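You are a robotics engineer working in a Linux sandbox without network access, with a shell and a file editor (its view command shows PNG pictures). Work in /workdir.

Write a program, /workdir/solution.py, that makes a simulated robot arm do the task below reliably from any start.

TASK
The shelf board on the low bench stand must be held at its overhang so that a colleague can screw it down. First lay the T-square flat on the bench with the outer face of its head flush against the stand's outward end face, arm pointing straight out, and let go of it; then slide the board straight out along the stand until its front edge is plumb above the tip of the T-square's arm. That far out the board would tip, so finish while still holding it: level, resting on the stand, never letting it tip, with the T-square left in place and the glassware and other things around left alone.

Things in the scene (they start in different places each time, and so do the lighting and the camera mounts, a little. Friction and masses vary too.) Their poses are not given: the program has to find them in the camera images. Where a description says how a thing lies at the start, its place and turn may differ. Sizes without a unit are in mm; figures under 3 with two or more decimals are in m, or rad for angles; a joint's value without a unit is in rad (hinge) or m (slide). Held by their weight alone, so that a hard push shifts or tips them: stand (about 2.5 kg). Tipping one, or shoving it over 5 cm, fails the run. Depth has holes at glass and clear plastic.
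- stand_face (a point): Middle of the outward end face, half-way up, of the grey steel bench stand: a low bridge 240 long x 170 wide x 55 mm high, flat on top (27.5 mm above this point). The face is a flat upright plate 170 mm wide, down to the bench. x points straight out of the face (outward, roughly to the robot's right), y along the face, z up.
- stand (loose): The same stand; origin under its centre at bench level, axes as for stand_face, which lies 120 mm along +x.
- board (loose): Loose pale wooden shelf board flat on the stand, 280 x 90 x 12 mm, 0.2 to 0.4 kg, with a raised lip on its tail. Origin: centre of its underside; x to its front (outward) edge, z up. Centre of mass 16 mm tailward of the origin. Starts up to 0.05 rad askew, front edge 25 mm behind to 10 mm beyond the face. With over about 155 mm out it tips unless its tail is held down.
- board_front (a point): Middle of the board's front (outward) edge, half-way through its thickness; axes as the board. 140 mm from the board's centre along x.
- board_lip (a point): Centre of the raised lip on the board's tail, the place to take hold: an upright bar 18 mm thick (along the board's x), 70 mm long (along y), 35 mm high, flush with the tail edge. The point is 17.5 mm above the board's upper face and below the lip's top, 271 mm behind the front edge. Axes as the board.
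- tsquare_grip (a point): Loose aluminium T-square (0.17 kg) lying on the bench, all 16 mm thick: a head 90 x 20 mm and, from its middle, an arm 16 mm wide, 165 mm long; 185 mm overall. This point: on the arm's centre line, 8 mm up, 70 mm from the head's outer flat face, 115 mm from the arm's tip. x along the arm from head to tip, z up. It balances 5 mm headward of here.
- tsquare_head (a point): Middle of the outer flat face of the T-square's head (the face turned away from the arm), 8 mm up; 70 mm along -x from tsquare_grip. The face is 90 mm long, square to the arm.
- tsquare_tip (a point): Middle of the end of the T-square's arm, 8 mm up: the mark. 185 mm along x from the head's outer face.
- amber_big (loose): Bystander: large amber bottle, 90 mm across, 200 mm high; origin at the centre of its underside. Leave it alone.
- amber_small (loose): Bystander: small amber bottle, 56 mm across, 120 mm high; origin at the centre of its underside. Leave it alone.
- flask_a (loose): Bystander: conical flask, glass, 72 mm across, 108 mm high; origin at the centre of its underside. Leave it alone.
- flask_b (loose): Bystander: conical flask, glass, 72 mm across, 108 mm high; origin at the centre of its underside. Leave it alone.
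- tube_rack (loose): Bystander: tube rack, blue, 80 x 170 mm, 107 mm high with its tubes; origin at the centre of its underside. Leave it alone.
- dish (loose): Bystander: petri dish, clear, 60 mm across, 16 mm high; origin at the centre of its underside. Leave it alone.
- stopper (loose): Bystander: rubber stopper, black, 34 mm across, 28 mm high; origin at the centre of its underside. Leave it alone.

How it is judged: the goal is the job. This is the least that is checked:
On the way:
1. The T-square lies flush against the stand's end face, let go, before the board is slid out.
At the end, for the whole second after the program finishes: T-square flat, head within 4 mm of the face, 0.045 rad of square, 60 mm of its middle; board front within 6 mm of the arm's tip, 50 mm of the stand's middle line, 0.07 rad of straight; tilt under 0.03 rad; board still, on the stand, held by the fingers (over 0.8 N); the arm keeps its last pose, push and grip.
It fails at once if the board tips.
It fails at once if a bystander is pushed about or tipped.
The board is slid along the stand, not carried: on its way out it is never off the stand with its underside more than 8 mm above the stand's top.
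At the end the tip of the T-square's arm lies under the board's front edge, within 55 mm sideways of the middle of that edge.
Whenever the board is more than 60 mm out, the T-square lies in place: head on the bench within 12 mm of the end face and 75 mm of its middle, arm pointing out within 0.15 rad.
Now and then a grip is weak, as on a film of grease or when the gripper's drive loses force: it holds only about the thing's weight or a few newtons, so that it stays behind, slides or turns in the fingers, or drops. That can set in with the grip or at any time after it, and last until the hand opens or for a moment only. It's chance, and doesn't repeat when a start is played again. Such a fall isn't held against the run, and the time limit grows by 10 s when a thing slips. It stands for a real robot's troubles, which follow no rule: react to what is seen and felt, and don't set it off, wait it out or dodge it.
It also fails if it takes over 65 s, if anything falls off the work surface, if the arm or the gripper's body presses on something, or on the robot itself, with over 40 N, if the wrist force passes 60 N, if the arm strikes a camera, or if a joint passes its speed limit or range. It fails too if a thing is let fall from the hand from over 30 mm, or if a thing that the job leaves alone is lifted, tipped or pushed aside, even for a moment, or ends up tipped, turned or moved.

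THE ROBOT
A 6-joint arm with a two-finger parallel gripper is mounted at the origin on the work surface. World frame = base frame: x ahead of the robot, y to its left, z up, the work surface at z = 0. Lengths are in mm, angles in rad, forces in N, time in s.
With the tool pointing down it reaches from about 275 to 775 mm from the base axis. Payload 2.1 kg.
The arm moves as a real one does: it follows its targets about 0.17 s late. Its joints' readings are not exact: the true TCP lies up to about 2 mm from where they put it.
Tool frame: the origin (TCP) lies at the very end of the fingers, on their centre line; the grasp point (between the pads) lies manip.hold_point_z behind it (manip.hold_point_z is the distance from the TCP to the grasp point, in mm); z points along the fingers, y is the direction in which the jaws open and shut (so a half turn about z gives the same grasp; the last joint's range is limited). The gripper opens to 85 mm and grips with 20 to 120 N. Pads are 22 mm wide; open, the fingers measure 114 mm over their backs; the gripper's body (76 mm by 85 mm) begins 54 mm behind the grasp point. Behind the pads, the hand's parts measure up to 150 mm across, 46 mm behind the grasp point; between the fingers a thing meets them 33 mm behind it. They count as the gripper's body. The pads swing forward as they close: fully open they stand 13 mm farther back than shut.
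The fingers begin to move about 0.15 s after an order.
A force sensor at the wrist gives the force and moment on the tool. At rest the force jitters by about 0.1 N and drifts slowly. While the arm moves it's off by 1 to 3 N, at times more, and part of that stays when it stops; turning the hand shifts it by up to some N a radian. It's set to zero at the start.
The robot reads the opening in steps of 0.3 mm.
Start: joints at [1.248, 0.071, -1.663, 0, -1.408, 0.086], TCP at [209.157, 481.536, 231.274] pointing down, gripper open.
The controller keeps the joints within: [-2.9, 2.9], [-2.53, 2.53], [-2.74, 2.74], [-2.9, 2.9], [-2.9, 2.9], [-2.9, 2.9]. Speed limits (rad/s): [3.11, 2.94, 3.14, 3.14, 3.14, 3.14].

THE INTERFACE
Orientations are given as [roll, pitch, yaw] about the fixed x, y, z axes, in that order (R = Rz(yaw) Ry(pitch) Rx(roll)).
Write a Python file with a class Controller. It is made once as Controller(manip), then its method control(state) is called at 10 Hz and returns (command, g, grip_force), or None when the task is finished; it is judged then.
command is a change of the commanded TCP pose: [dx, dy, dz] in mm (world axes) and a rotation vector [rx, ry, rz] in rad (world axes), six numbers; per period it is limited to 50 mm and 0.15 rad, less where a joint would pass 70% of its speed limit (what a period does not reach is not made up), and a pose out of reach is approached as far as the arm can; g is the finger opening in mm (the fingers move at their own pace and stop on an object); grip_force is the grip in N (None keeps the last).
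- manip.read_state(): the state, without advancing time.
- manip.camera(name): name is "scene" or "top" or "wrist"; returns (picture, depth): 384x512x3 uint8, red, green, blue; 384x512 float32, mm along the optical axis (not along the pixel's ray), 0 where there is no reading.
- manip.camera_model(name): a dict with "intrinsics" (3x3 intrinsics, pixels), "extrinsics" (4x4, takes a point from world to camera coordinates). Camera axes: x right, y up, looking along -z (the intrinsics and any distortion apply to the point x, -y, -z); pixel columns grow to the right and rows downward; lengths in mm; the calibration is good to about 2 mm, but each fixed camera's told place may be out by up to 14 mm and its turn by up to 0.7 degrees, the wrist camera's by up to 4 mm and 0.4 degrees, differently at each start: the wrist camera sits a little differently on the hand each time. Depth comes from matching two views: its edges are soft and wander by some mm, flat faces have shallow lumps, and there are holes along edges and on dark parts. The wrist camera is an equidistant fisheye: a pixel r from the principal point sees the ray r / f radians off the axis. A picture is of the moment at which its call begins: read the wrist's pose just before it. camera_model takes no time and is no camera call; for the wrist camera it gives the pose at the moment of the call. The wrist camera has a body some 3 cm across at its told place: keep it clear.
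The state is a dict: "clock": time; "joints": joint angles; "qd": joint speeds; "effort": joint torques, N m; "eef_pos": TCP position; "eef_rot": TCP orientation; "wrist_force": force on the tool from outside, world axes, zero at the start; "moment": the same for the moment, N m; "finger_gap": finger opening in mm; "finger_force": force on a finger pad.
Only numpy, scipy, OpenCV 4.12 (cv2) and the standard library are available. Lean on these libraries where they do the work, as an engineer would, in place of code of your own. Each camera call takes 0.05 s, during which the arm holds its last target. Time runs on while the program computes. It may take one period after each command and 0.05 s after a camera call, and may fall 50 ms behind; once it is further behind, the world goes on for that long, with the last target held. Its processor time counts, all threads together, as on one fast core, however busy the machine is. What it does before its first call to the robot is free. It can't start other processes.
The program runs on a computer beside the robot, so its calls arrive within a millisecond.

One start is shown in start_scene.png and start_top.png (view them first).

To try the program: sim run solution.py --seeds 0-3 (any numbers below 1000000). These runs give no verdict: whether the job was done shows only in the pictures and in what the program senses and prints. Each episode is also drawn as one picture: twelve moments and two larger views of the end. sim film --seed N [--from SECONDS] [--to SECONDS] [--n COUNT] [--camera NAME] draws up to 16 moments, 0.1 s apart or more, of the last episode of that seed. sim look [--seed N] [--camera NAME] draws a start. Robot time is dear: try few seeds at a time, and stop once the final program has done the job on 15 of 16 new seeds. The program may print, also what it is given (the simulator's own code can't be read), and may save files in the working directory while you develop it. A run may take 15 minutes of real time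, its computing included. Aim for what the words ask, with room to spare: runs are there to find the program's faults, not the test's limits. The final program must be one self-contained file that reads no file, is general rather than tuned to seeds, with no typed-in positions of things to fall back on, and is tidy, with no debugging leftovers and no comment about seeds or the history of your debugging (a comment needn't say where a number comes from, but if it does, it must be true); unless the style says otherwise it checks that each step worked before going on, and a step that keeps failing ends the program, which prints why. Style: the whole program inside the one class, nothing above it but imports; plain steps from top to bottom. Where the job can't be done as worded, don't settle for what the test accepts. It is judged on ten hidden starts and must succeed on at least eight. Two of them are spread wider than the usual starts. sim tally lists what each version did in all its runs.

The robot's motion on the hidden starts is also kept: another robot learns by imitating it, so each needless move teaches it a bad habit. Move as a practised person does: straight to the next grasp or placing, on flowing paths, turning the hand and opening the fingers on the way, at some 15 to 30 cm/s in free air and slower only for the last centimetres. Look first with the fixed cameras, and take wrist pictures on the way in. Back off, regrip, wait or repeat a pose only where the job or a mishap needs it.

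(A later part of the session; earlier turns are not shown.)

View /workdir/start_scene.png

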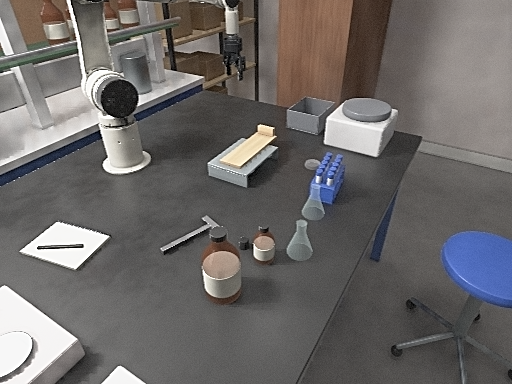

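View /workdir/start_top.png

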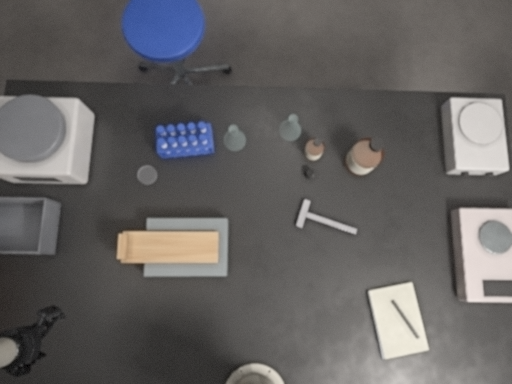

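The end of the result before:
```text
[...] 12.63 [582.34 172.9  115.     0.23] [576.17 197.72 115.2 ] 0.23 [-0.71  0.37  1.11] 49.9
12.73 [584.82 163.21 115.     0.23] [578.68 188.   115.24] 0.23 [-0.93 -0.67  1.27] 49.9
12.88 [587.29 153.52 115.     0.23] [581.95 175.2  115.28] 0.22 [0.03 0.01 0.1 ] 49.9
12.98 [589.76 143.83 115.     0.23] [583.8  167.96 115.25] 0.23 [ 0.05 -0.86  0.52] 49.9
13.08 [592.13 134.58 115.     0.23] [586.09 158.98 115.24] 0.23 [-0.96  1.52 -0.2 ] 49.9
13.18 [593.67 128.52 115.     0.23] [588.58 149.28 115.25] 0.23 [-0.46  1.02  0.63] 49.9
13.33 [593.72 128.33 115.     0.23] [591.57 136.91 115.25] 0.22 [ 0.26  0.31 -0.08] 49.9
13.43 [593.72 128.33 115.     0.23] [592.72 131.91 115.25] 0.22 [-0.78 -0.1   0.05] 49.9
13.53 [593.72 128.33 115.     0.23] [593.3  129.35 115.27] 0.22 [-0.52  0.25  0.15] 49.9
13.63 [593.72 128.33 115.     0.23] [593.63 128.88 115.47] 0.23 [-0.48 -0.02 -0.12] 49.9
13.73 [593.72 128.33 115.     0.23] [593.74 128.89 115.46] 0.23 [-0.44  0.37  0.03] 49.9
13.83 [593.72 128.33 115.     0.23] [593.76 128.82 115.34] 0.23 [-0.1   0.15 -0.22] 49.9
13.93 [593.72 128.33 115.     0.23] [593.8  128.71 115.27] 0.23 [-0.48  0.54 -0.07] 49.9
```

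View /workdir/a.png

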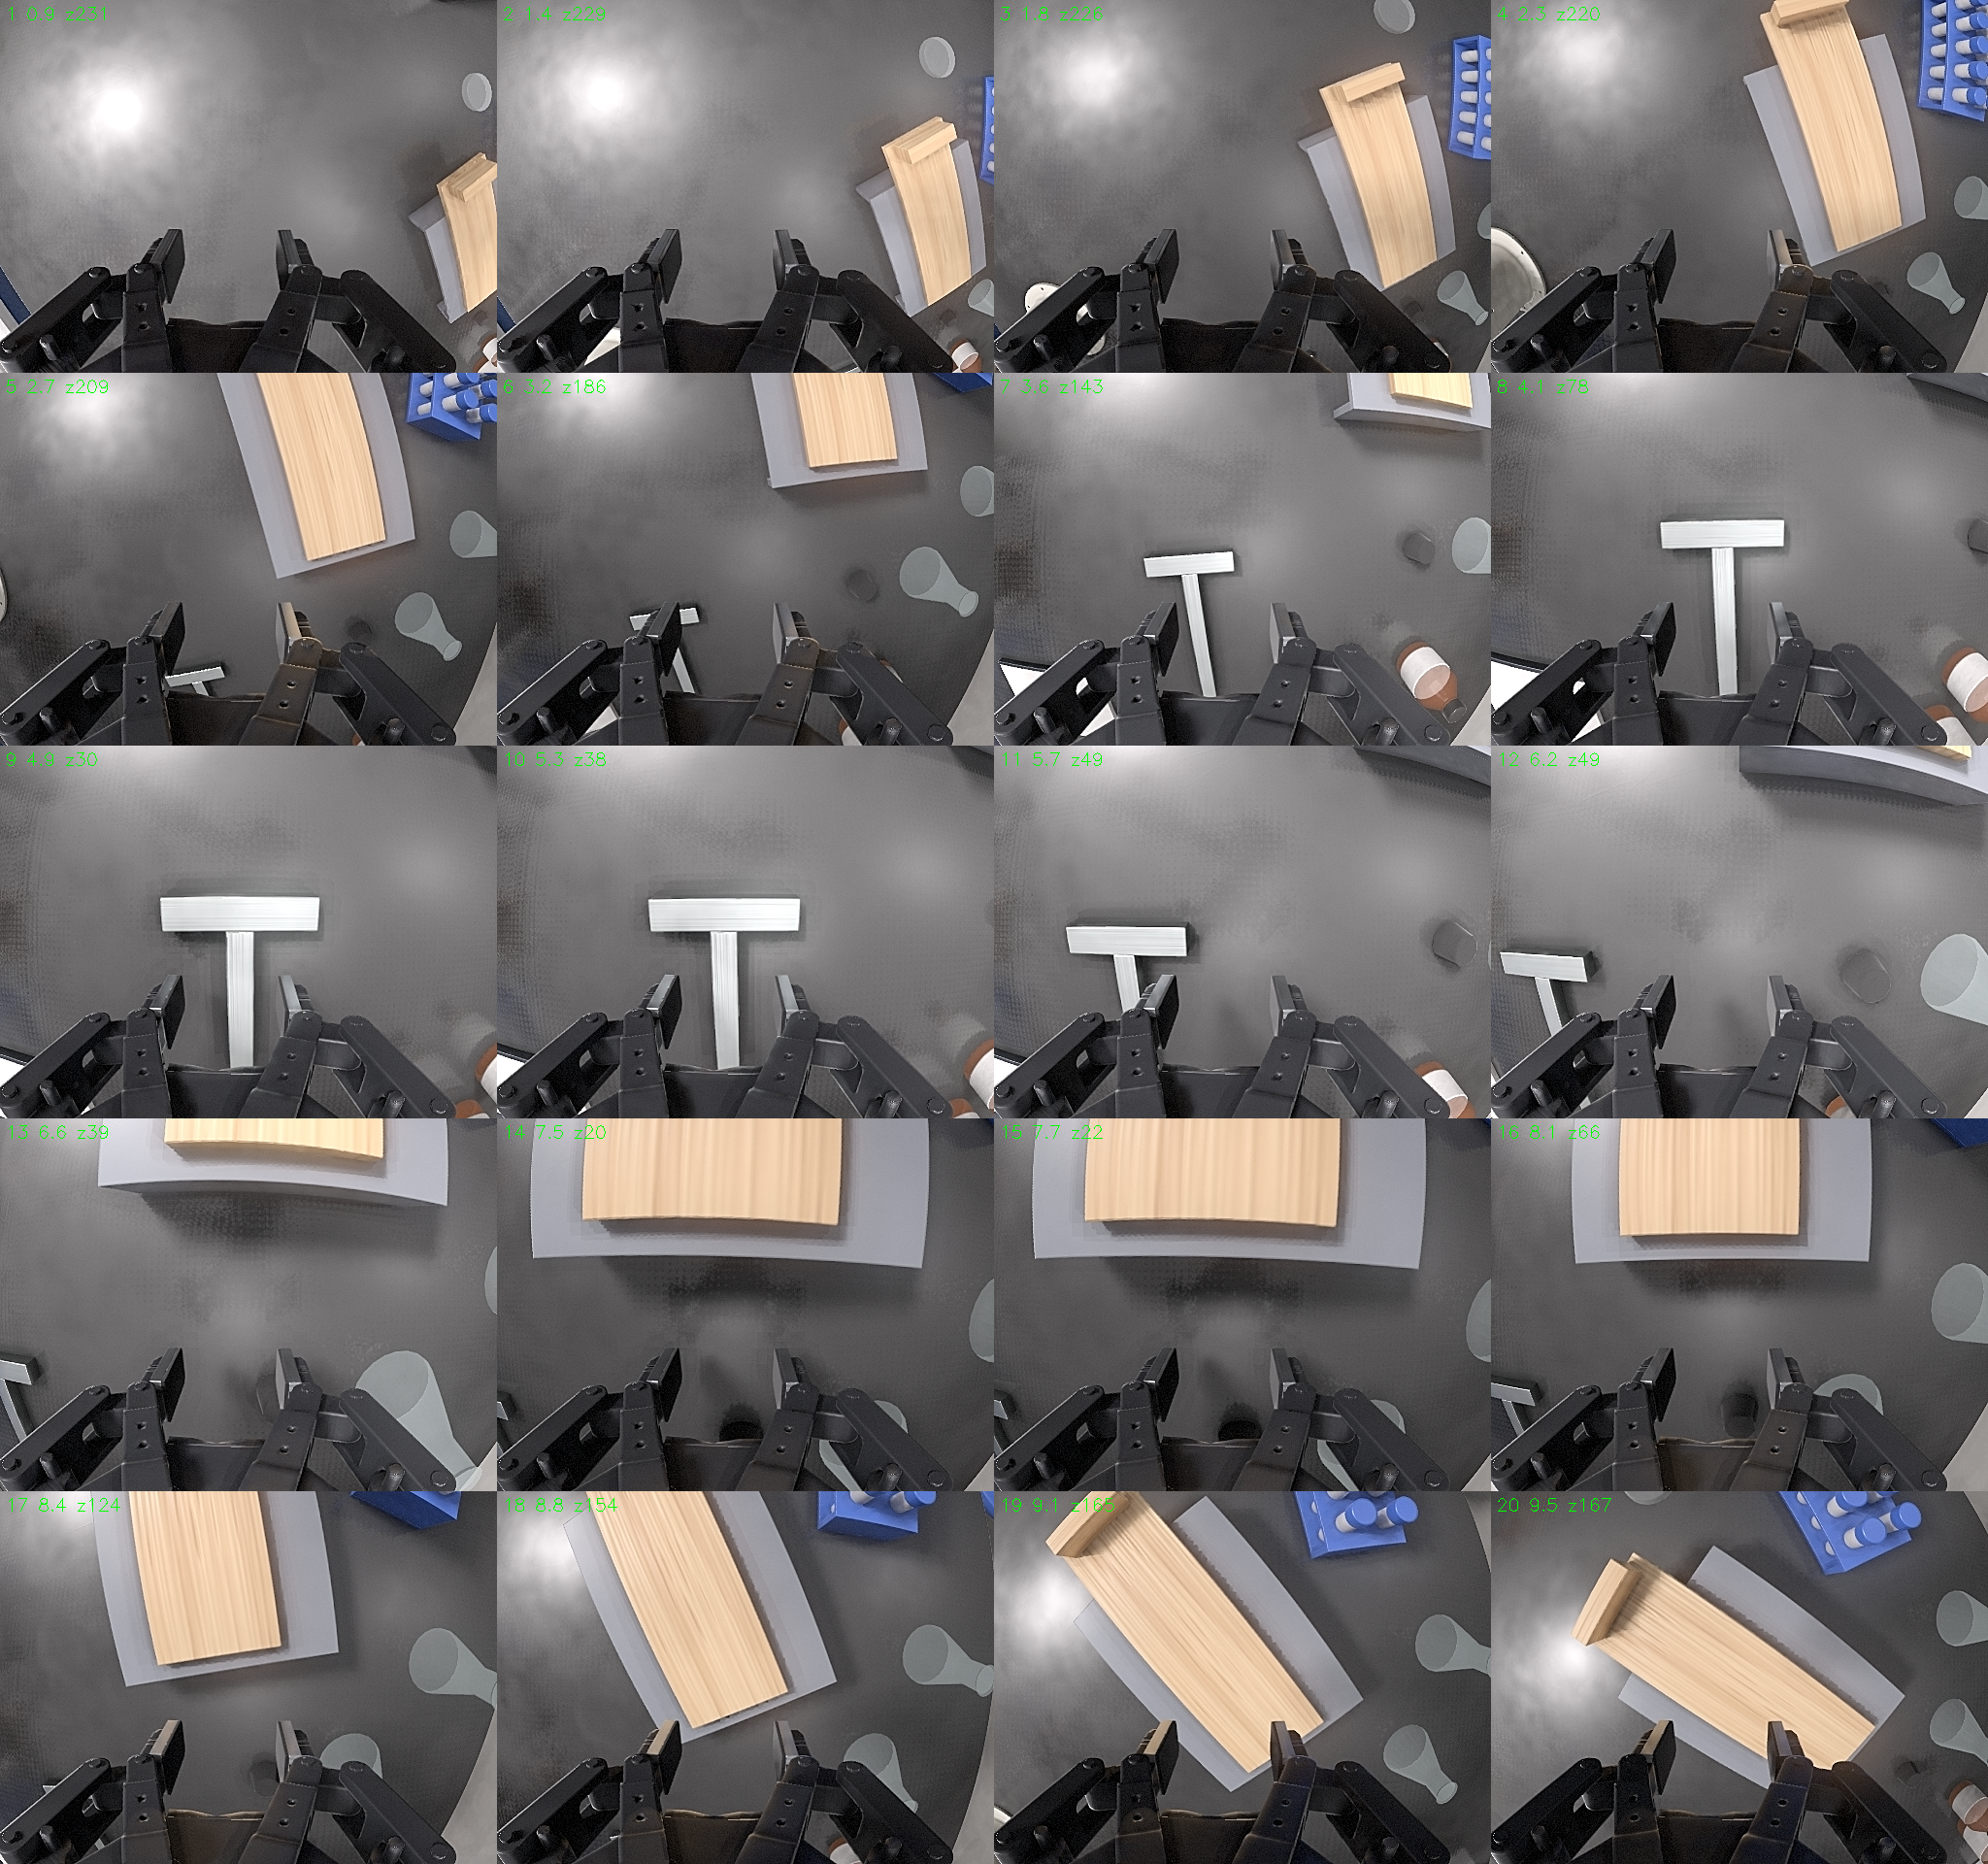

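```bash
cd /workdir; cat > per2.py <<'E'
import numpy as np, cv2
from scipy.optimize import least_squares
from scipy.spatial.transform import Rotation
from scipy.ndimage import gaussian_filter1d
class P:
    # boxes (x0,x1,half width,z0,z1)
    TSQUARE=[(-70,-50,45,0,16),(-50,115,8,0,16)]
    STAND=[(-240,0,85,0,55)]
    BOARD=[(-9,271,45,55,67),(-9,9,35,67,102)]
    def view(s,pic,z,m,fish):
        K=m['intrinsics'];T=np.linalg.inv(m['extrinsics'])
        v,u=np.mgrid[:384,:512].astype('f4')
        a=(u-K[0,2])/K[0,0];b=(v-K[1,2])/K[1,1]
        if fish:
            r=np.hypot(a,b)+1e-9;k=np.tan(r)/r;a=a*k;b=b*k
        C=np.dstack([a*z,-b*z,-z]).reshape(-1,3);C[z.ravel()==0]=np.nan
        Rm,eye=T[:3,:3],T[:3,3].copy()
        Q=C[::13]@Rm.T+eye
        Q=Q[abs(Q[:,2])<25];A=np.c_[Q[:,:2]-eye[:2],np.ones(len(Q))]
        c=np.array([0,0,np.median(Q[:,2])])
        for t in(10,5,3,3):
            k=abs(Q[:,2]-A@c)<t
            c=np.linalg.lstsq(A[k],Q[k,2],rcond=None)[0]
        Rm=Rotation.from_rotvec([-c[1],c[0],0]).as_matrix()@Rm;eye[2]-=c[2]
        P=C@Rm.T+eye
        return dict(pic=pic.astype('f4'),h=P[:,2].reshape(384,512).astype('f4'),pts=P[np.isfinite(P[:,2])],R=Rm,eye=eye,K=K,c=c)
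    def sample(s,V,img,X):
        c=(X-V['eye'])@V['R']*[1,-1,-1];r=np.hypot(c[...,0],c[...,1])+1e-9
        k=np.arctan2(r,c[...,2])/r;K=V['K']
        return cv2.remap(img,(c[...,0]*k*K[0,0]+K[0,2]).astype('f4'),(c[...,1]*k*K[1,1]+K[1,2]).astype('f4'),cv2.INTER_LINEAR,borderValue=(np.nan,)*3)
    def dist(s,boxes,x,y):
        return np.min([np.maximum(np.maximum(b[0]-x,x-b[1]),abs(y)-b[2]) for b in boxes],0)
    def search(s,P,boxes,band,centre,reach,yaws,cell):
        R=max(np.hypot(max(-b[0],b[1]),b[2]) for b in boxes)+20
        r=int(R/cell); n=int(reach/cell)+r
        ij=np.round((P[:,:2]-centre)/cell).astype(int)+n
        ok=((ij>=0)&(ij<=2*n)).all(1)
        ij=ij[ok];h=P[ok,2]
        vote=np.where(h<band[0],-1.,np.where(h<band[1],1.,0))
        idx=ij[:,0]*(2*n+1)+ij[:,1]
        E=(np.bincount(idx,vote,(2*n+1)**2)/np.maximum(np.bincount(idx,None,(2*n+1)**2),1)).reshape(2*n+1,-1).astype('f4')
        gx,gy=np.mgrid[-r:r+1,-r:r+1]*cell
        best=(-9,None)
        for yaw in yaws:
            x=gx*np.cos(yaw)+gy*np.sin(yaw);y=-gx*np.sin(yaw)+gy*np.cos(yaw)
            d=s.dist(boxes,x,y)
            ins=d<=0;ring=(d>0)&(d<16)
            T=(ins/ins.sum()-ring/ring.sum()).astype('f4')/2
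            S=cv2.matchTemplate(E,T,cv2.TM_CCORR)
            _,sc,_,(j,i)=cv2.minMaxLoc(S)
            if sc>best[0]: best=(sc,np.array([*(centre+(np.array([i,j])-(n-r))*cell),yaw]))
        return best
    def outline(s,boxes):
        rows=[]
        for x0,x1,w,z0,z1 in boxes:
            for x in np.arange(x0+3,x1-2,3): rows+=[(x,w,z1,0,1,z1-z0),(x,-w,z1,0,-1,z1-z0)]
            for y in np.arange(-w+3,w-2,2): rows+=[(x0,y,z1,-1,0,z1-z0),(x1,y,z1,1,0,z1-z0)]
        return np.array(rows,float)
    def fit(s,V,boxes,pose,stages,draw=None):
        O=s.outline(boxes);pose=np.array(pose,float)
        for kind,reach in stages:
            Rm=Rotation.from_euler('z',pose[2]).as_matrix()
            arm=O[:,:3]@Rm.T;p=arm+[*pose[:2],0];n=np.c_[O[:,3:5],0*O[:,0]]@Rm.T
            top=p[:,2:]
            off=np.arange(-reach-5,reach+5.1,.5)
            X=p[:,None]+off[:,None]*n[:,None]
            h=s.sample(V,V['h'],X)-top
            slope=((V['eye']-p)*n).sum(1)/(V['eye'][2]-p[:,2])
            if kind=='depth':
                on=(abs(h)<4)*1.;low=(h<-4)*1.
                k=10
                cs=np.cumsum(on,1);cl=np.cumsum(low,1)
                cs2=np.cumsum(np.isnan(h),1)
                score=np.minimum(cs[:,k:-k]-cs[:,:-2*k],cl[:,2*k:]-cl[:,k:-k]+(cs2[:,2*k:]-cs2[:,k:-k])*.8)
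                score=score-abs(off[k:-k])*.02
                j=score.argmax(1);ok=score.max(1)>6;d=off[k:-k][j]-np.maximum(slope,0)*4
            else:
                g=np.linalg.norm(gaussian_filter1d(s.sample(V,V['pic'],X),1.2,axis=1,order=1),axis=2)[:,10:-10]
                strip=slope*O[:,5]
                j=np.nan_to_num(g).argmax(1);d=off[10:-10][j]
                with np.errstate(all='ignore'):
                  ok=np.isfinite(g).all(1)&(g.max(1)>1.5)&(abs(d)<reach)&((strip<.7)|(strip>reach+2))
                ok&=((abs(h[:,:8])<4).sum(1)>3)&~(h[:,-8:]>-1).any(1)&~(h>8).any(1)
            J=np.c_[n[:,:2],np.cross(arm,n)[:,2]/100][ok];d=d[ok]
            if ok.sum()<10: return None
            x=least_squares(lambda x:np.r_[J@x-d,.1*x],np.zeros(3),lambda x:np.r_[J,.1*np.eye(3)],loss='soft_l1',f_scale=.5).x
            pose+=x*[1,1,.01]
        good=abs(J@x-d)<1.2
        if draw is not None: draw.append((p[ok]+n[ok]*d[:,None],good))
        return pose,(O[ok,3][good]!=0).sum(),(O[ok,4][good]!=0).sum(),ok.sum()
E
cat > v5.py <<'E'
import pickle,numpy as np,cv2,sys,time
from per2 import P
np.set_printoptions(precision=1,suppress=True,linewidth=200)
log,pics,c=pickle.load(open(sys.argv[1],'rb'))
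s=P()
S,B,T=[x[1] for x in c]
print(S,B,T)
f=lambda r:' '*36 if r is None else '%6.1f %6.1f %6.3f %3d %3d %3d|  '%(*r[0],*r[1:])
for name,boxes,g in(('S',s.STAND,S),('B',s.BOARD,B),('T',s.TSQUARE,T)):
  print(name)
  for i,((p,z),m,st) in enumerate(pics):
    t=time.process_time();V=s.view(p,z,m,True);t1=time.process_time()
    a=s.fit(V,boxes,g,[('depth',25),('depth',8)])
    if a is None: continue
    b=s.fit(V,boxes,a[0],[('col',3),('col',2)])
    print('%2d'%i,f(a),f(b),V['c']*[1000,1000,1],'yaw %.2f'%st['eef_rot'][2],'%.3f %.3f'%(t1-t,time.process_time()-t1))
E
OMP_NUM_THREADS=1 python3 v5.py log/h0.pkl; OMP_NUM_THREADS=1 python3 v5.py log/h1.pkl
```

```text
[615.   45.   -1.3] [546.2 314.4  -1.3] [ 420.  -200.    -1.4]
S
 0  616.4   24.0 -1.352   2  60 114|    614.4   19.9 -1.357  25  69  94|   [-5.9 -2.1  1.2] yaw 1.17 0.023 0.016
 1  616.8   23.1 -1.356   2  60 116|    615.1   20.0 -1.356  25  42  68|   [-6.  -1.9  1.2] yaw 1.22 0.017 0.012
 2  614.1   21.2 -1.358  21  13 222|    615.3   19.9 -1.355  52 124 199|   [-5.8 -1.7  1.3] yaw 1.28 0.010 0.012
 3  614.6   19.2 -1.359  26  41 195|    616.4   20.0 -1.354  50 132 184|   [-5.7 -1.3  1.3] yaw 1.35 0.011 0.012
 4  616.8   21.6 -1.355  52  18 253|    617.1   20.2 -1.356  88  78 167|   [-5.4 -0.9  1.4] yaw 1.42 0.009 0.012
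 5  617.8   22.4 -1.358  79  34 216|    617.8   20.3 -1.356  83 135 218|   [-5.1 -0.8  1.4] yaw 1.51 0.010 0.013
 6  618.4   21.6 -1.358  77  20 149|    618.4   19.9 -1.355  83  70 153|   [-4.5 -0.7  1.4] yaw 1.61 0.010 0.013
 7  617.3   19.3 -1.358  75   9 110|    616.3   18.7 -1.357  82   9  92|   [-3.8 -1.1  1.3] yaw 1.71 0.012 0.013
12  602.9   16.2 -1.349  57   7  66|    602.9   16.0 -1.355  48   0  48|   [-3.8 -1.3  1.2] yaw 1.81 0.010 0.013
13  618.6   20.4 -1.355  82  13 107|    619.3   20.1 -1.356  83  26 109|   [-3.8 -1.5  1.2] yaw 1.82 0.014 0.012
14  619.0   21.1 -1.356  83  20 123|    619.0   20.5 -1.356  83  41 124|   [-4.  -1.4  1.1] yaw 1.82 0.009 0.012
15  619.1   21.1 -1.355  83  21 125|    619.0   20.5 -1.355  83  42 125|   [-4.  -1.7  1.1] yaw 1.82 0.010 0.012
16  618.9   21.4 -1.357  82  17 137|    618.9   20.4 -1.358  83  55 138|   [-4.1 -1.6  1.2] yaw 1.79 0.009 0.011
17  618.8   22.4 -1.361  82  39 175|    618.5   20.8 -1.357  83  94 177|   [-4.5 -1.   1.2] yaw 1.62 0.009 0.014
18  618.5   23.0 -1.358  70  47 219|    618.1   21.3 -1.355  74 127 214|   [-5.3 -0.3  1.2] yaw 1.38 0.011 0.014
19  616.7   22.9 -1.360  45  34 242|    617.6   22.0 -1.357  91 142 237|   [-5.9  0.4  1.2] yaw 1.11 0.010 0.014
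20  616.4   21.2 -1.359  29  66 191|    617.5   22.4 -1.355  57 128 185|   [-6.   1.3  1.1] yaw 0.83 0.011 0.014
21  615.7   22.6 -1.359  16  77 170|    617.3   23.2 -1.356  66 106 172|   [-5.8  2.   1.1] yaw 0.56 0.010 0.013
22  617.4   24.8 -1.347  19  51 189|    617.5   23.5 -1.355  39 119 159|   [-5.7  2.6  1. ] yaw 0.34 0.009 0.013
23  620.5   22.8 -1.336  19  58 132|    617.7   23.5 -1.355  20 108 128|   [-5.6  2.7  1. ] yaw 0.22 0.010 0.012
24  619.2   23.0 -1.343  18  49 141|    617.7   23.5 -1.355  20 109 129|   [-5.3  2.7  1. ] yaw 0.23 0.009 0.012
25  618.3   22.5 -1.349  33  63 172|    617.8   23.8 -1.355  48 118 166|   [-5.5  2.9  1. ] yaw 0.22 0.010 0.012
26  617.5   23.9 -1.353   1  71 194|    618.2   23.6 -1.355  70 122 192|   [-5.3  3.1  1. ] yaw 0.23 0.009 0.013
27  617.1   24.9 -1.357  53  57 200|    618.3   23.8 -1.356  61 117 179|   [-5.2  3.1  1. ] yaw 0.23 0.010 0.013
28  617.0   24.7 -1.358  65  76 210|    618.5   23.8 -1.356 104 108 212|   [-5.1  3.4  1. ] yaw 0.23 0.010 0.014
29  617.4   24.9 -1.356  72  72 201|    618.7   23.8 -1.356  93 106 201|   [-5.2  3.4  1. ] yaw 0.23 0.011 0.013
B
 0  552.3  297.4 -1.364  16  59 117|    551.5  298.2 -1.365  11  88 101|   [-5.9 -2.1  1.2] yaw 1.17 0.010 0.011
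 1  552.6  298.3 -1.363  70  74 278|    552.1  298.4 -1.365  66 105 178|   [-6.  -1.9  1.2] yaw 1.22 0.011 0.012
 2  552.6  300.1 -1.364  31  72 302|    552.6  298.3 -1.364  91 176 269|   [-5.8 -1.7  1.3] yaw 1.28 0.010 0.012
 3  553.1  299.5 -1.365  53 106 299|    553.3  298.4 -1.365  66  94 163|   [-5.7 -1.3  1.3] yaw 1.35 0.011 0.013
 4  554.5  298.8 -1.366  61  74 272|    553.9  298.6 -1.364  69  91 160|   [-5.4 -0.9  1.4] yaw 1.42 0.011 0.014
 5  556.1  299.5 -1.370  42  65 165|    554.6  298.7 -1.364  42  59 101|   [-5.1 -0.8  1.4] yaw 1.51 0.012 0.014
 6  554.5  298.0 -1.359  42  41  99|    555.6  298.1 -1.365  43  28  71|   [-4.5 -0.7  1.4] yaw 1.61 0.011 0.013
 7  550.9  296.7 -1.347  42   8  56|    555.2  297.6 -1.362   0  14  14|   [-3.8 -1.1  1.3] yaw 1.71 0.011 0.012
13  555.6  298.5 -1.366  39   5  44|                                        [-3.8 -1.5  1.2] yaw 1.82 0.012 0.011
14  555.9  298.7 -1.362  42  20  65|    557.1  298.9 -1.367  43  22  65|   [-4.  -1.4  1.1] yaw 1.82 0.010 0.012
15  556.8  298.9 -1.365  43  20  67|    556.7  298.9 -1.366  43  24  67|   [-4.  -1.7  1.1] yaw 1.82 0.009 0.012
16  556.5  299.2 -1.365  43  29  80|    557.3  298.9 -1.368  43  39  82|   [-4.1 -1.6  1.2] yaw 1.79 0.011 0.013
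17  556.2  299.9 -1.366  42  51 121|    556.7  299.4 -1.368  43  77 120|   [-4.5 -1.   1.2] yaw 1.62 0.011 0.013
18  556.5  301.2 -1.371  43  84 177|    555.5  299.9 -1.365  43 134 177|   [-5.3 -0.3  1.2] yaw 1.38 0.009 0.012
19  555.2  300.0 -1.365  46 108 275|    555.2  299.8 -1.365  76 180 256|   [-5.9  0.4  1.2] yaw 1.11 0.009 0.012
20  555.1  300.5 -1.367  48  86 257|    555.1  300.6 -1.363  87  73 163|   [-6.   1.3  1.1] yaw 0.83 0.010 0.012
21  554.6  301.5 -1.365  43  99 276|    555.1  301.5 -1.365 105  66 176|   [-5.8  2.   1.1] yaw 0.56 0.009 0.012
22  554.5  302.5 -1.362  37 105 285|    555.1  301.7 -1.363 113  85 198|   [-5.7  2.6  1. ] yaw 0.34 0.009 0.012
23  554.8  300.3 -1.359  34 104 206|    555.1  301.7 -1.362  57  74 131|   [-5.6  2.7  1. ] yaw 0.22 0.011 0.012
24  554.8  300.9 -1.361  34 112 226|    555.2  301.5 -1.363  68  80 151|   [-5.3  2.7  1. ] yaw 0.23 0.010 0.012
25  554.8  302.6 -1.361  32 130 267|    555.6  301.9 -1.364  60  81 143|   [-5.5  2.9  1. ] yaw 0.22 0.009 0.011
26  555.0  301.8 -1.360  50 126 279|    555.6  301.8 -1.363  99  71 177|   [-5.3  3.1  1. ] yaw 0.23 0.009 0.011
27  555.5  301.8 -1.362  51 108 276|    556.2  301.9 -1.364 110  69 183|   [-5.2  3.1  1. ] yaw 0.23 0.010 0.012
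28  555.9  302.0 -1.364  64 115 277|    556.6  301.7 -1.365 109  69 183|   [-5.1  3.4  1. ] yaw 0.23 0.009 0.012
29  556.1  302.3 -1.365  59 105 269|    556.6  302.0 -1.364  79  66 149|   [-5.2  3.4  1. ] yaw 0.23 0.010 0.012
T
 2  444.7 -216.1 -1.182   2   0  17|                                        [-5.8 -1.7  1.3] yaw 1.28 0.009 0.008
 5  427.1 -220.4 -1.342  33  11 102|    426.6 -219.9 -1.354  69  18  90|   [-5.1 -0.8  1.4] yaw 1.51 0.010 0.010
 6  427.6 -220.7 -1.346  16  30  82|    427.7 -220.5 -1.354  27  43  70|   [-4.5 -0.7  1.4] yaw 1.61 0.010 0.010
 7  428.0 -221.4 -1.347  46  52 194|    428.0 -221.3 -1.353  79  57 136|   [-3.8 -1.1  1.3] yaw 1.71 0.011 0.010
 8  428.4 -221.7 -1.351  57  73 178|    428.3 -221.6 -1.351  36  99 135|   [-3.4 -1.   1.3] yaw 1.78 0.011 0.010
 9  428.3 -221.9 -1.352  71  66 154|    428.2 -221.5 -1.350  36  74 110|   [-3.5 -1.2  1.2] yaw 1.79 0.010 0.009
10  428.1 -221.9 -1.353  72  69 157|    428.1 -221.5 -1.353  36  77 113|   [-3.3 -1.2  1.2] yaw 1.79 0.011 0.010
11  429.3 -221.3 -1.344  43  18 109|    428.4 -221.3 -1.353  78  25 103|   [-3.6 -1.1  1.2] yaw 1.80 0.010 0.010
12  428.5 -221.1 -1.355  54  23 122|    428.2 -220.8 -1.353  79  39 118|   [-3.8 -1.3  1.2] yaw 1.81 0.009 0.010
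13  429.0 -220.9 -1.335  16  23  95|    428.5 -220.3 -1.345  31  40  71|   [-3.8 -1.5  1.2] yaw 1.82 0.010 0.010
14  433.5 -221.2 -1.259   3   6  26|                                        [-4.  -1.4  1.1] yaw 1.82 0.009 0.008
15  432.5 -212.2 -1.617   5   4  36|    437.4 -217.5 -1.351  12   3  15|   [-4.  -1.7  1.1] yaw 1.82 0.009 0.011
16  429.4 -220.9 -1.311  23  14  88|    427.8 -219.8 -1.353  50  31  81|   [-4.1 -1.6  1.2] yaw 1.79 0.009 0.010
17  429.9 -220.2 -1.354   5   4  17|                                        [-4.5 -1.   1.2] yaw 1.62 0.010 0.008
22  427.4 -217.2 -1.310  33  22 142|    426.2 -215.9 -1.349  48  55 121|   [-5.7  2.6  1. ] yaw 0.34 0.009 0.009
23  424.6 -201.4 -0.777  18   0  34|                                        [-5.6  2.7  1. ] yaw 0.22 0.010 0.008
24  413.1 -216.5 -1.037  13   2  62|    405.1 -220.2 -1.172  18   1  21|   [-5.3  2.7  1. ] yaw 0.23 0.009 0.012
25  427.0 -216.5 -1.362  26  10 105|    426.1 -215.8 -1.360  54  19  83|   [-5.5  2.9  1. ] yaw 0.22 0.010 0.010
26  427.8 -217.5 -1.330  24  16 131|    427.2 -215.8 -1.345  52  44 114|   [-5.3  3.1  1. ] yaw 0.23 0.009 0.010
27  427.6 -217.6 -1.329  16  24 121|    427.4 -216.2 -1.347  37  68 112|   [-5.2  3.1  1. ] yaw 0.23 0.009 0.010
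28  427.1 -216.8 -1.324   8  28 105|    427.5 -216.0 -1.351   9  70  90|   [-5.1  3.4  1. ] yaw 0.23 0.009 0.009
29  426.4 -211.6 -1.346   5  23  83|    427.1 -213.4 -1.349   1  69  76|   [-5.2  3.4  1. ] yaw 0.23 0.009 0.009
[585.  -50.   -1.8] [665.8 211.4  -1.8] [ 485.  -290.    -2.8]
S
 0  577.3  -51.8 -1.815  19  51 111|    574.3  -53.7 -1.819  16  55  80|   [-9.3  0.   1.1] yaw 1.15 0.016 0.012
 1  576.5  -52.2 -1.822   4  50 132|    574.0  -54.1 -1.822  39  70 122|   [-9.5  0.7  1.1] yaw 1.10 0.013 0.012
 2  576.4  -52.4 -1.821  12  55 134|    574.7  -54.0 -1.822  49  77 128|   [-9.5  1.8  1.1] yaw 1.02 0.010 0.011
 3  574.3  -53.4 -1.829  17  54 222|    575.2  -53.9 -1.821  64 130 194|   [-9.3  2.9  1.2] yaw 0.95 0.009 0.011
 4  575.3  -52.8 -1.823  17  49 217|    575.7  -53.3 -1.819  61 146 215|   [-8.7  4.1  1.2] yaw 0.86 0.010 0.012
 5  575.9  -51.4 -1.833  30  51 160|    576.2  -53.2 -1.820  34 123 157|   [-8.2  5.1  1.2] yaw 0.78 0.010 0.012
 6  577.6  -51.4 -1.831  30  66 130|    576.6  -53.0 -1.822  36  93 129|   [-7.4  6.1  1.2] yaw 0.67 0.011 0.012
 7  578.5  -53.0 -1.825  25  64  99|    577.5  -52.9 -1.820  27  67  94|   [-6.6  7.1  1.2] yaw 0.54 0.011 0.012
 8  590.6  -57.2 -1.845  30   0  43|    590.7  -56.8 -1.831  20   0  20|   [-5.6  7.9  1.3] yaw 0.40 0.010 0.011
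13  579.5  -52.9 -1.831  17   6  23|    578.5  -52.8 -1.828  15   6  21|   [-8.3  3.4  1.3] yaw 1.09 0.010 0.011
14  579.2  -51.8 -1.819  32  13  54|    578.4  -51.8 -1.822  33  21  54|   [-8.6  1.7  1.4] yaw 1.30 0.010 0.010
15  578.9  -51.6 -1.821  32  16  59|    578.2  -51.9 -1.824  33  27  60|   [-8.6  1.4  1.4] yaw 1.32 0.010 0.011
16  578.8  -51.6 -1.820  32  13  60|    578.4  -51.4 -1.824   0  28  28|   [-8.6  1.7  1.4] yaw 1.32 0.010 0.012
17  578.6  -51.1 -1.823  35  20  76|    578.3  -52.1 -1.823  34  42  76|   [-8.6  1.8  1.3] yaw 1.29 0.010 0.012
18  578.6  -51.2 -1.827  35  45 116|    577.7  -52.2 -1.824  35  82 117|   [-8.8  2.9  1.3] yaw 1.13 0.009 0.011
19  577.5  -51.8 -1.823   4  60 182|    576.5  -52.8 -1.824  36 132 170|   [-8.4  4.4  1.2] yaw 0.88 0.010 0.011
20  575.1  -52.2 -1.824  26  63 213|    575.7  -52.5 -1.822  69 142 211|   [-7.5  6.   1.2] yaw 0.62 0.009 0.012
21  574.3  -53.0 -1.819  32  62 176|    574.6  -52.1 -1.822  43 136 179|   [-6.3  7.3  1.1] yaw 0.35 0.010 0.011
22  572.3  -50.9 -1.828   9  76 135|    573.5  -51.6 -1.822  21  34  55|   [-4.7  7.9  1.1] yaw 0.08 0.009 0.011
23  573.0  -50.1 -1.819  19  70 182|    572.8  -51.1 -1.822  68  30  98|   [-3.3  8.2  1.1] yaw -0.13 0.010 0.012
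24  573.0  -50.9 -1.816  26  59 156|    572.8  -51.1 -1.822  41  97 138|   [-2.7  8.2  1.1] yaw -0.23 0.010 0.012
25  572.4  -50.7 -1.819  32  70 167|    572.4  -51.0 -1.822  58  31  89|   [-2.5  8.2  1.1] yaw -0.22 0.011 0.012
26  571.9  -50.4 -1.825  11  80 183|    572.7  -51.1 -1.822  69  32 101|   [-2.5  8.3  1.1] yaw -0.23 0.009 0.012
27  572.2  -49.5 -1.827  24  73 162|    573.0  -51.3 -1.822  45  33  78|   [-2.4  8.5  1.1] yaw -0.22 0.010 0.012
28  572.3  -49.9 -1.826  10  82 150|    573.2  -51.5 -1.821  40  30  71|   [-2.2  8.7  1.1] yaw -0.22 0.010 0.013
29  572.6  -51.5 -1.822  10  78 146|    573.7  -51.5 -1.821  36 107 143|   [-2.3  8.8  1.1] yaw -0.22 0.010 0.012
30  572.9  -52.1 -1.819  25  77 157|    573.8  -51.6 -1.820  49 108 157|   [-2.2  8.7  1.1] yaw -0.22 0.010 0.012
B
 0  644.8  208.0 -1.745   8  15  31|    644.8  205.8 -1.757   6  10  16|   [-9.3  0.   1.1] yaw 1.15 0.011 0.012
 1  648.9  209.3 -1.764  11  31  54|    651.4  207.6 -1.785  13  22  40|   [-9.5  0.7  1.1] yaw 1.10 0.010 0.012
 2  656.0  206.5 -1.802  12  62 129|    654.3  206.6 -1.798   7  92 100|   [-9.5  1.8  1.1] yaw 1.02 0.011 0.012
 3  654.7  204.1 -1.798  38  88 296|    654.1  202.4 -1.798 107 182 289|   [-9.3  2.9  1.2] yaw 0.95 0.010 0.012
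 4  656.1  205.9 -1.801  39  90 201|    655.3  205.6 -1.798   2 157 159|   [-8.7  4.1  1.2] yaw 0.86 0.009 0.012
 5  657.5  204.8 -1.806  39  87 157|    655.3  202.9 -1.799  43  48  91|   [-8.2  5.1  1.2] yaw 0.78 0.010 0.012
 6  658.1  204.1 -1.806  40  61 123|    656.2  203.0 -1.800  43  78 121|   [-7.4  6.1  1.2] yaw 0.67 0.011 0.012
 7  658.0  203.1 -1.800  42  41  87|    656.9  203.0 -1.800  42  41  83|   [-6.6  7.1  1.2] yaw 0.54 0.010 0.012
 8  669.1  199.2 -1.847  13  13  36|    658.9  202.2 -1.807  18  12  30|   [-5.6  7.9  1.3] yaw 0.40 0.011 0.013
14  658.0  204.1 -1.799  43  14  57|    658.0  204.1 -1.799   0  14  14|   [-8.6  1.7  1.4] yaw 1.30 0.011 0.011
15  658.0  204.4 -1.799  42  18  63|    658.0  203.9 -1.799  43  20  63|   [-8.6  1.4  1.4] yaw 1.32 0.009 0.012
16  658.0  204.5 -1.798  43  16  63|    657.7  204.0 -1.799  43  21  64|   [-8.6  1.7  1.4] yaw 1.32 0.010 0.012
17  658.3  204.6 -1.800  43  33  78|    658.1  203.8 -1.800  43  35  78|   [-8.6  1.8  1.3] yaw 1.29 0.010 0.012
18  659.0  204.8 -1.805  43  58 117|    657.4  203.8 -1.799  43  74 117|   [-8.8  2.9  1.3] yaw 1.13 0.010 0.012
19  657.5  205.1 -1.801  43 109 177|    656.7  203.7 -1.800  43 129 175|   [-8.4  4.4  1.2] yaw 0.88 0.009 0.012
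20  655.5  203.9 -1.799  32 141 285|    655.4  203.4 -1.799  82 179 261|   [-7.5  6.   1.2] yaw 0.62 0.010 0.012
21  654.5  204.0 -1.800  36 121 268|    654.4  203.7 -1.797  80  73 158|   [-6.3  7.3  1.1] yaw 0.35 0.010 0.012
22  653.4  204.6 -1.799  42  90 268|    653.5  204.2 -1.798 111  48 159|   [-4.7  7.9  1.1] yaw 0.08 0.010 0.012
23  652.8  205.4 -1.796  47 118 287|    652.8  204.6 -1.798 111  82 194|   [-3.3  8.2  1.1] yaw -0.13 0.009 0.012
24  651.9  204.2 -1.795  30 117 220|    652.4  204.8 -1.798  71  65 136|   [-2.7  8.2  1.1] yaw -0.23 0.010 0.012
25  652.1  204.5 -1.796  29 117 233|    652.5  204.7 -1.798  68  70 138|   [-2.5  8.2  1.1] yaw -0.22 0.009 0.012
26  653.0  206.7 -1.798  18 138 248|    652.9  204.8 -1.800  65  69 134|   [-2.5  8.3  1.1] yaw -0.23 0.010 0.012
27  652.7  205.4 -1.797  48 129 269|    652.9  204.6 -1.798 101  62 163|   [-2.4  8.5  1.1] yaw -0.22 0.009 0.012
28  653.0  205.2 -1.796  40 104 278|    653.3  204.3 -1.799 114  71 185|   [-2.2  8.7  1.1] yaw -0.22 0.010 0.012
29  653.9  205.2 -1.800  48 118 280|    653.8  204.2 -1.800 106  75 182|   [-2.3  8.8  1.1] yaw -0.22 0.009 0.012
30  653.7  204.8 -1.800  48 119 268|    653.8  204.4 -1.799  75  71 148|   [-2.2  8.7  1.1] yaw -0.22 0.010 0.012
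T
 2  471.9 -297.0 -2.765  46   4  98|    474.3 -294.8 -2.772  28   5  37|   [-9.5  1.8  1.1] yaw 1.02 0.010 0.010
 3  473.6 -294.4 -2.791  38   3 104|    474.6 -294.8 -2.768  36  12  56|   [-9.3  2.9  1.2] yaw 0.95 0.009 0.010
 4  474.3 -294.8 -2.793  27   8 102|    475.3 -294.9 -2.771  75  26 107|   [-8.7  4.1  1.2] yaw 0.86 0.010 0.009
 5  475.6 -294.5 -2.771  35  11 112|    475.8 -294.6 -2.774  81  24 108|   [-8.2  5.1  1.2] yaw 0.78 0.011 0.010
 6  476.6 -294.9 -2.758  49  18 124|    476.2 -294.5 -2.772  81  40 121|   [-7.4  6.1  1.2] yaw 0.67 0.010 0.009
 7  476.6 -293.9 -2.785  50  22 114|    476.7 -294.8 -2.774  79  31 111|   [-6.6  7.1  1.2] yaw 0.54 0.010 0.009
 8  477.1 -295.0 -2.779  53  84 202|    477.3 -294.9 -2.773  42  63 105|   [-5.6  7.9  1.3] yaw 0.40 0.010 0.009
 9  476.9 -295.2 -2.775  57  75 178|    477.3 -294.9 -2.773  36  99 135|   [-5.1  8.   1.3] yaw 0.35 0.010 0.009
10  476.9 -295.2 -2.778  66  73 165|    477.5 -294.9 -2.773  36  85 121|   [-5.2  8.   1.3] yaw 0.35 0.009 0.008
11  476.9 -295.2 -2.775  64  67 166|    477.5 -294.9 -2.773  36  87 123|   [-5.5  7.7  1.3] yaw 0.39 0.009 0.009
12  477.4 -294.6 -2.777  51  49 127|    477.5 -294.7 -2.772  69  49 118|   [-7.3  5.8  1.3] yaw 0.72 0.010 0.009
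13  475.6 -292.5 -2.834  21   8  50|    477.9 -294.0 -2.778  35   9  44|   [-8.3  3.4  1.3] yaw 1.09 0.010 0.010
18  475.4 -293.7 -2.813   7   5  20|    477.6 -293.7 -2.774  13   5  18|   [-8.8  2.9  1.3] yaw 1.13 0.010 0.009
19  476.2 -295.8 -2.713  14   5  32|    476.8 -293.7 -2.773  26   5  31|   [-8.4  4.4  1.2] yaw 0.88 0.009 0.010
20  484.7 -289.0 -2.749   0  12  27|    484.9 -289.7 -2.753   0  21  21|   [-7.5  6.   1.2] yaw 0.62 0.010 0.008
21  474.0 -293.0 -2.751  31   5  83|    475.0 -293.7 -2.777  55  10  68|   [-6.3  7.3  1.1] yaw 0.35 0.009 0.009
22  473.4 -293.3 -2.790  22  35 156|    474.0 -292.8 -2.772  43  83 144|   [-4.7  7.9  1.1] yaw 0.08 0.009 0.009
29  472.2 -292.6 -2.803  10   4  18|    474.5 -293.3 -2.763  11   5  16|   [-2.3  8.8  1.1] yaw -0.22 0.009 0.009
30  464.8 -269.6 -2.827   8   0  35|    465.0 -269.5 -2.777  31   0  31|   [-2.2  8.7  1.1] yaw -0.22 0.009 0.010
```

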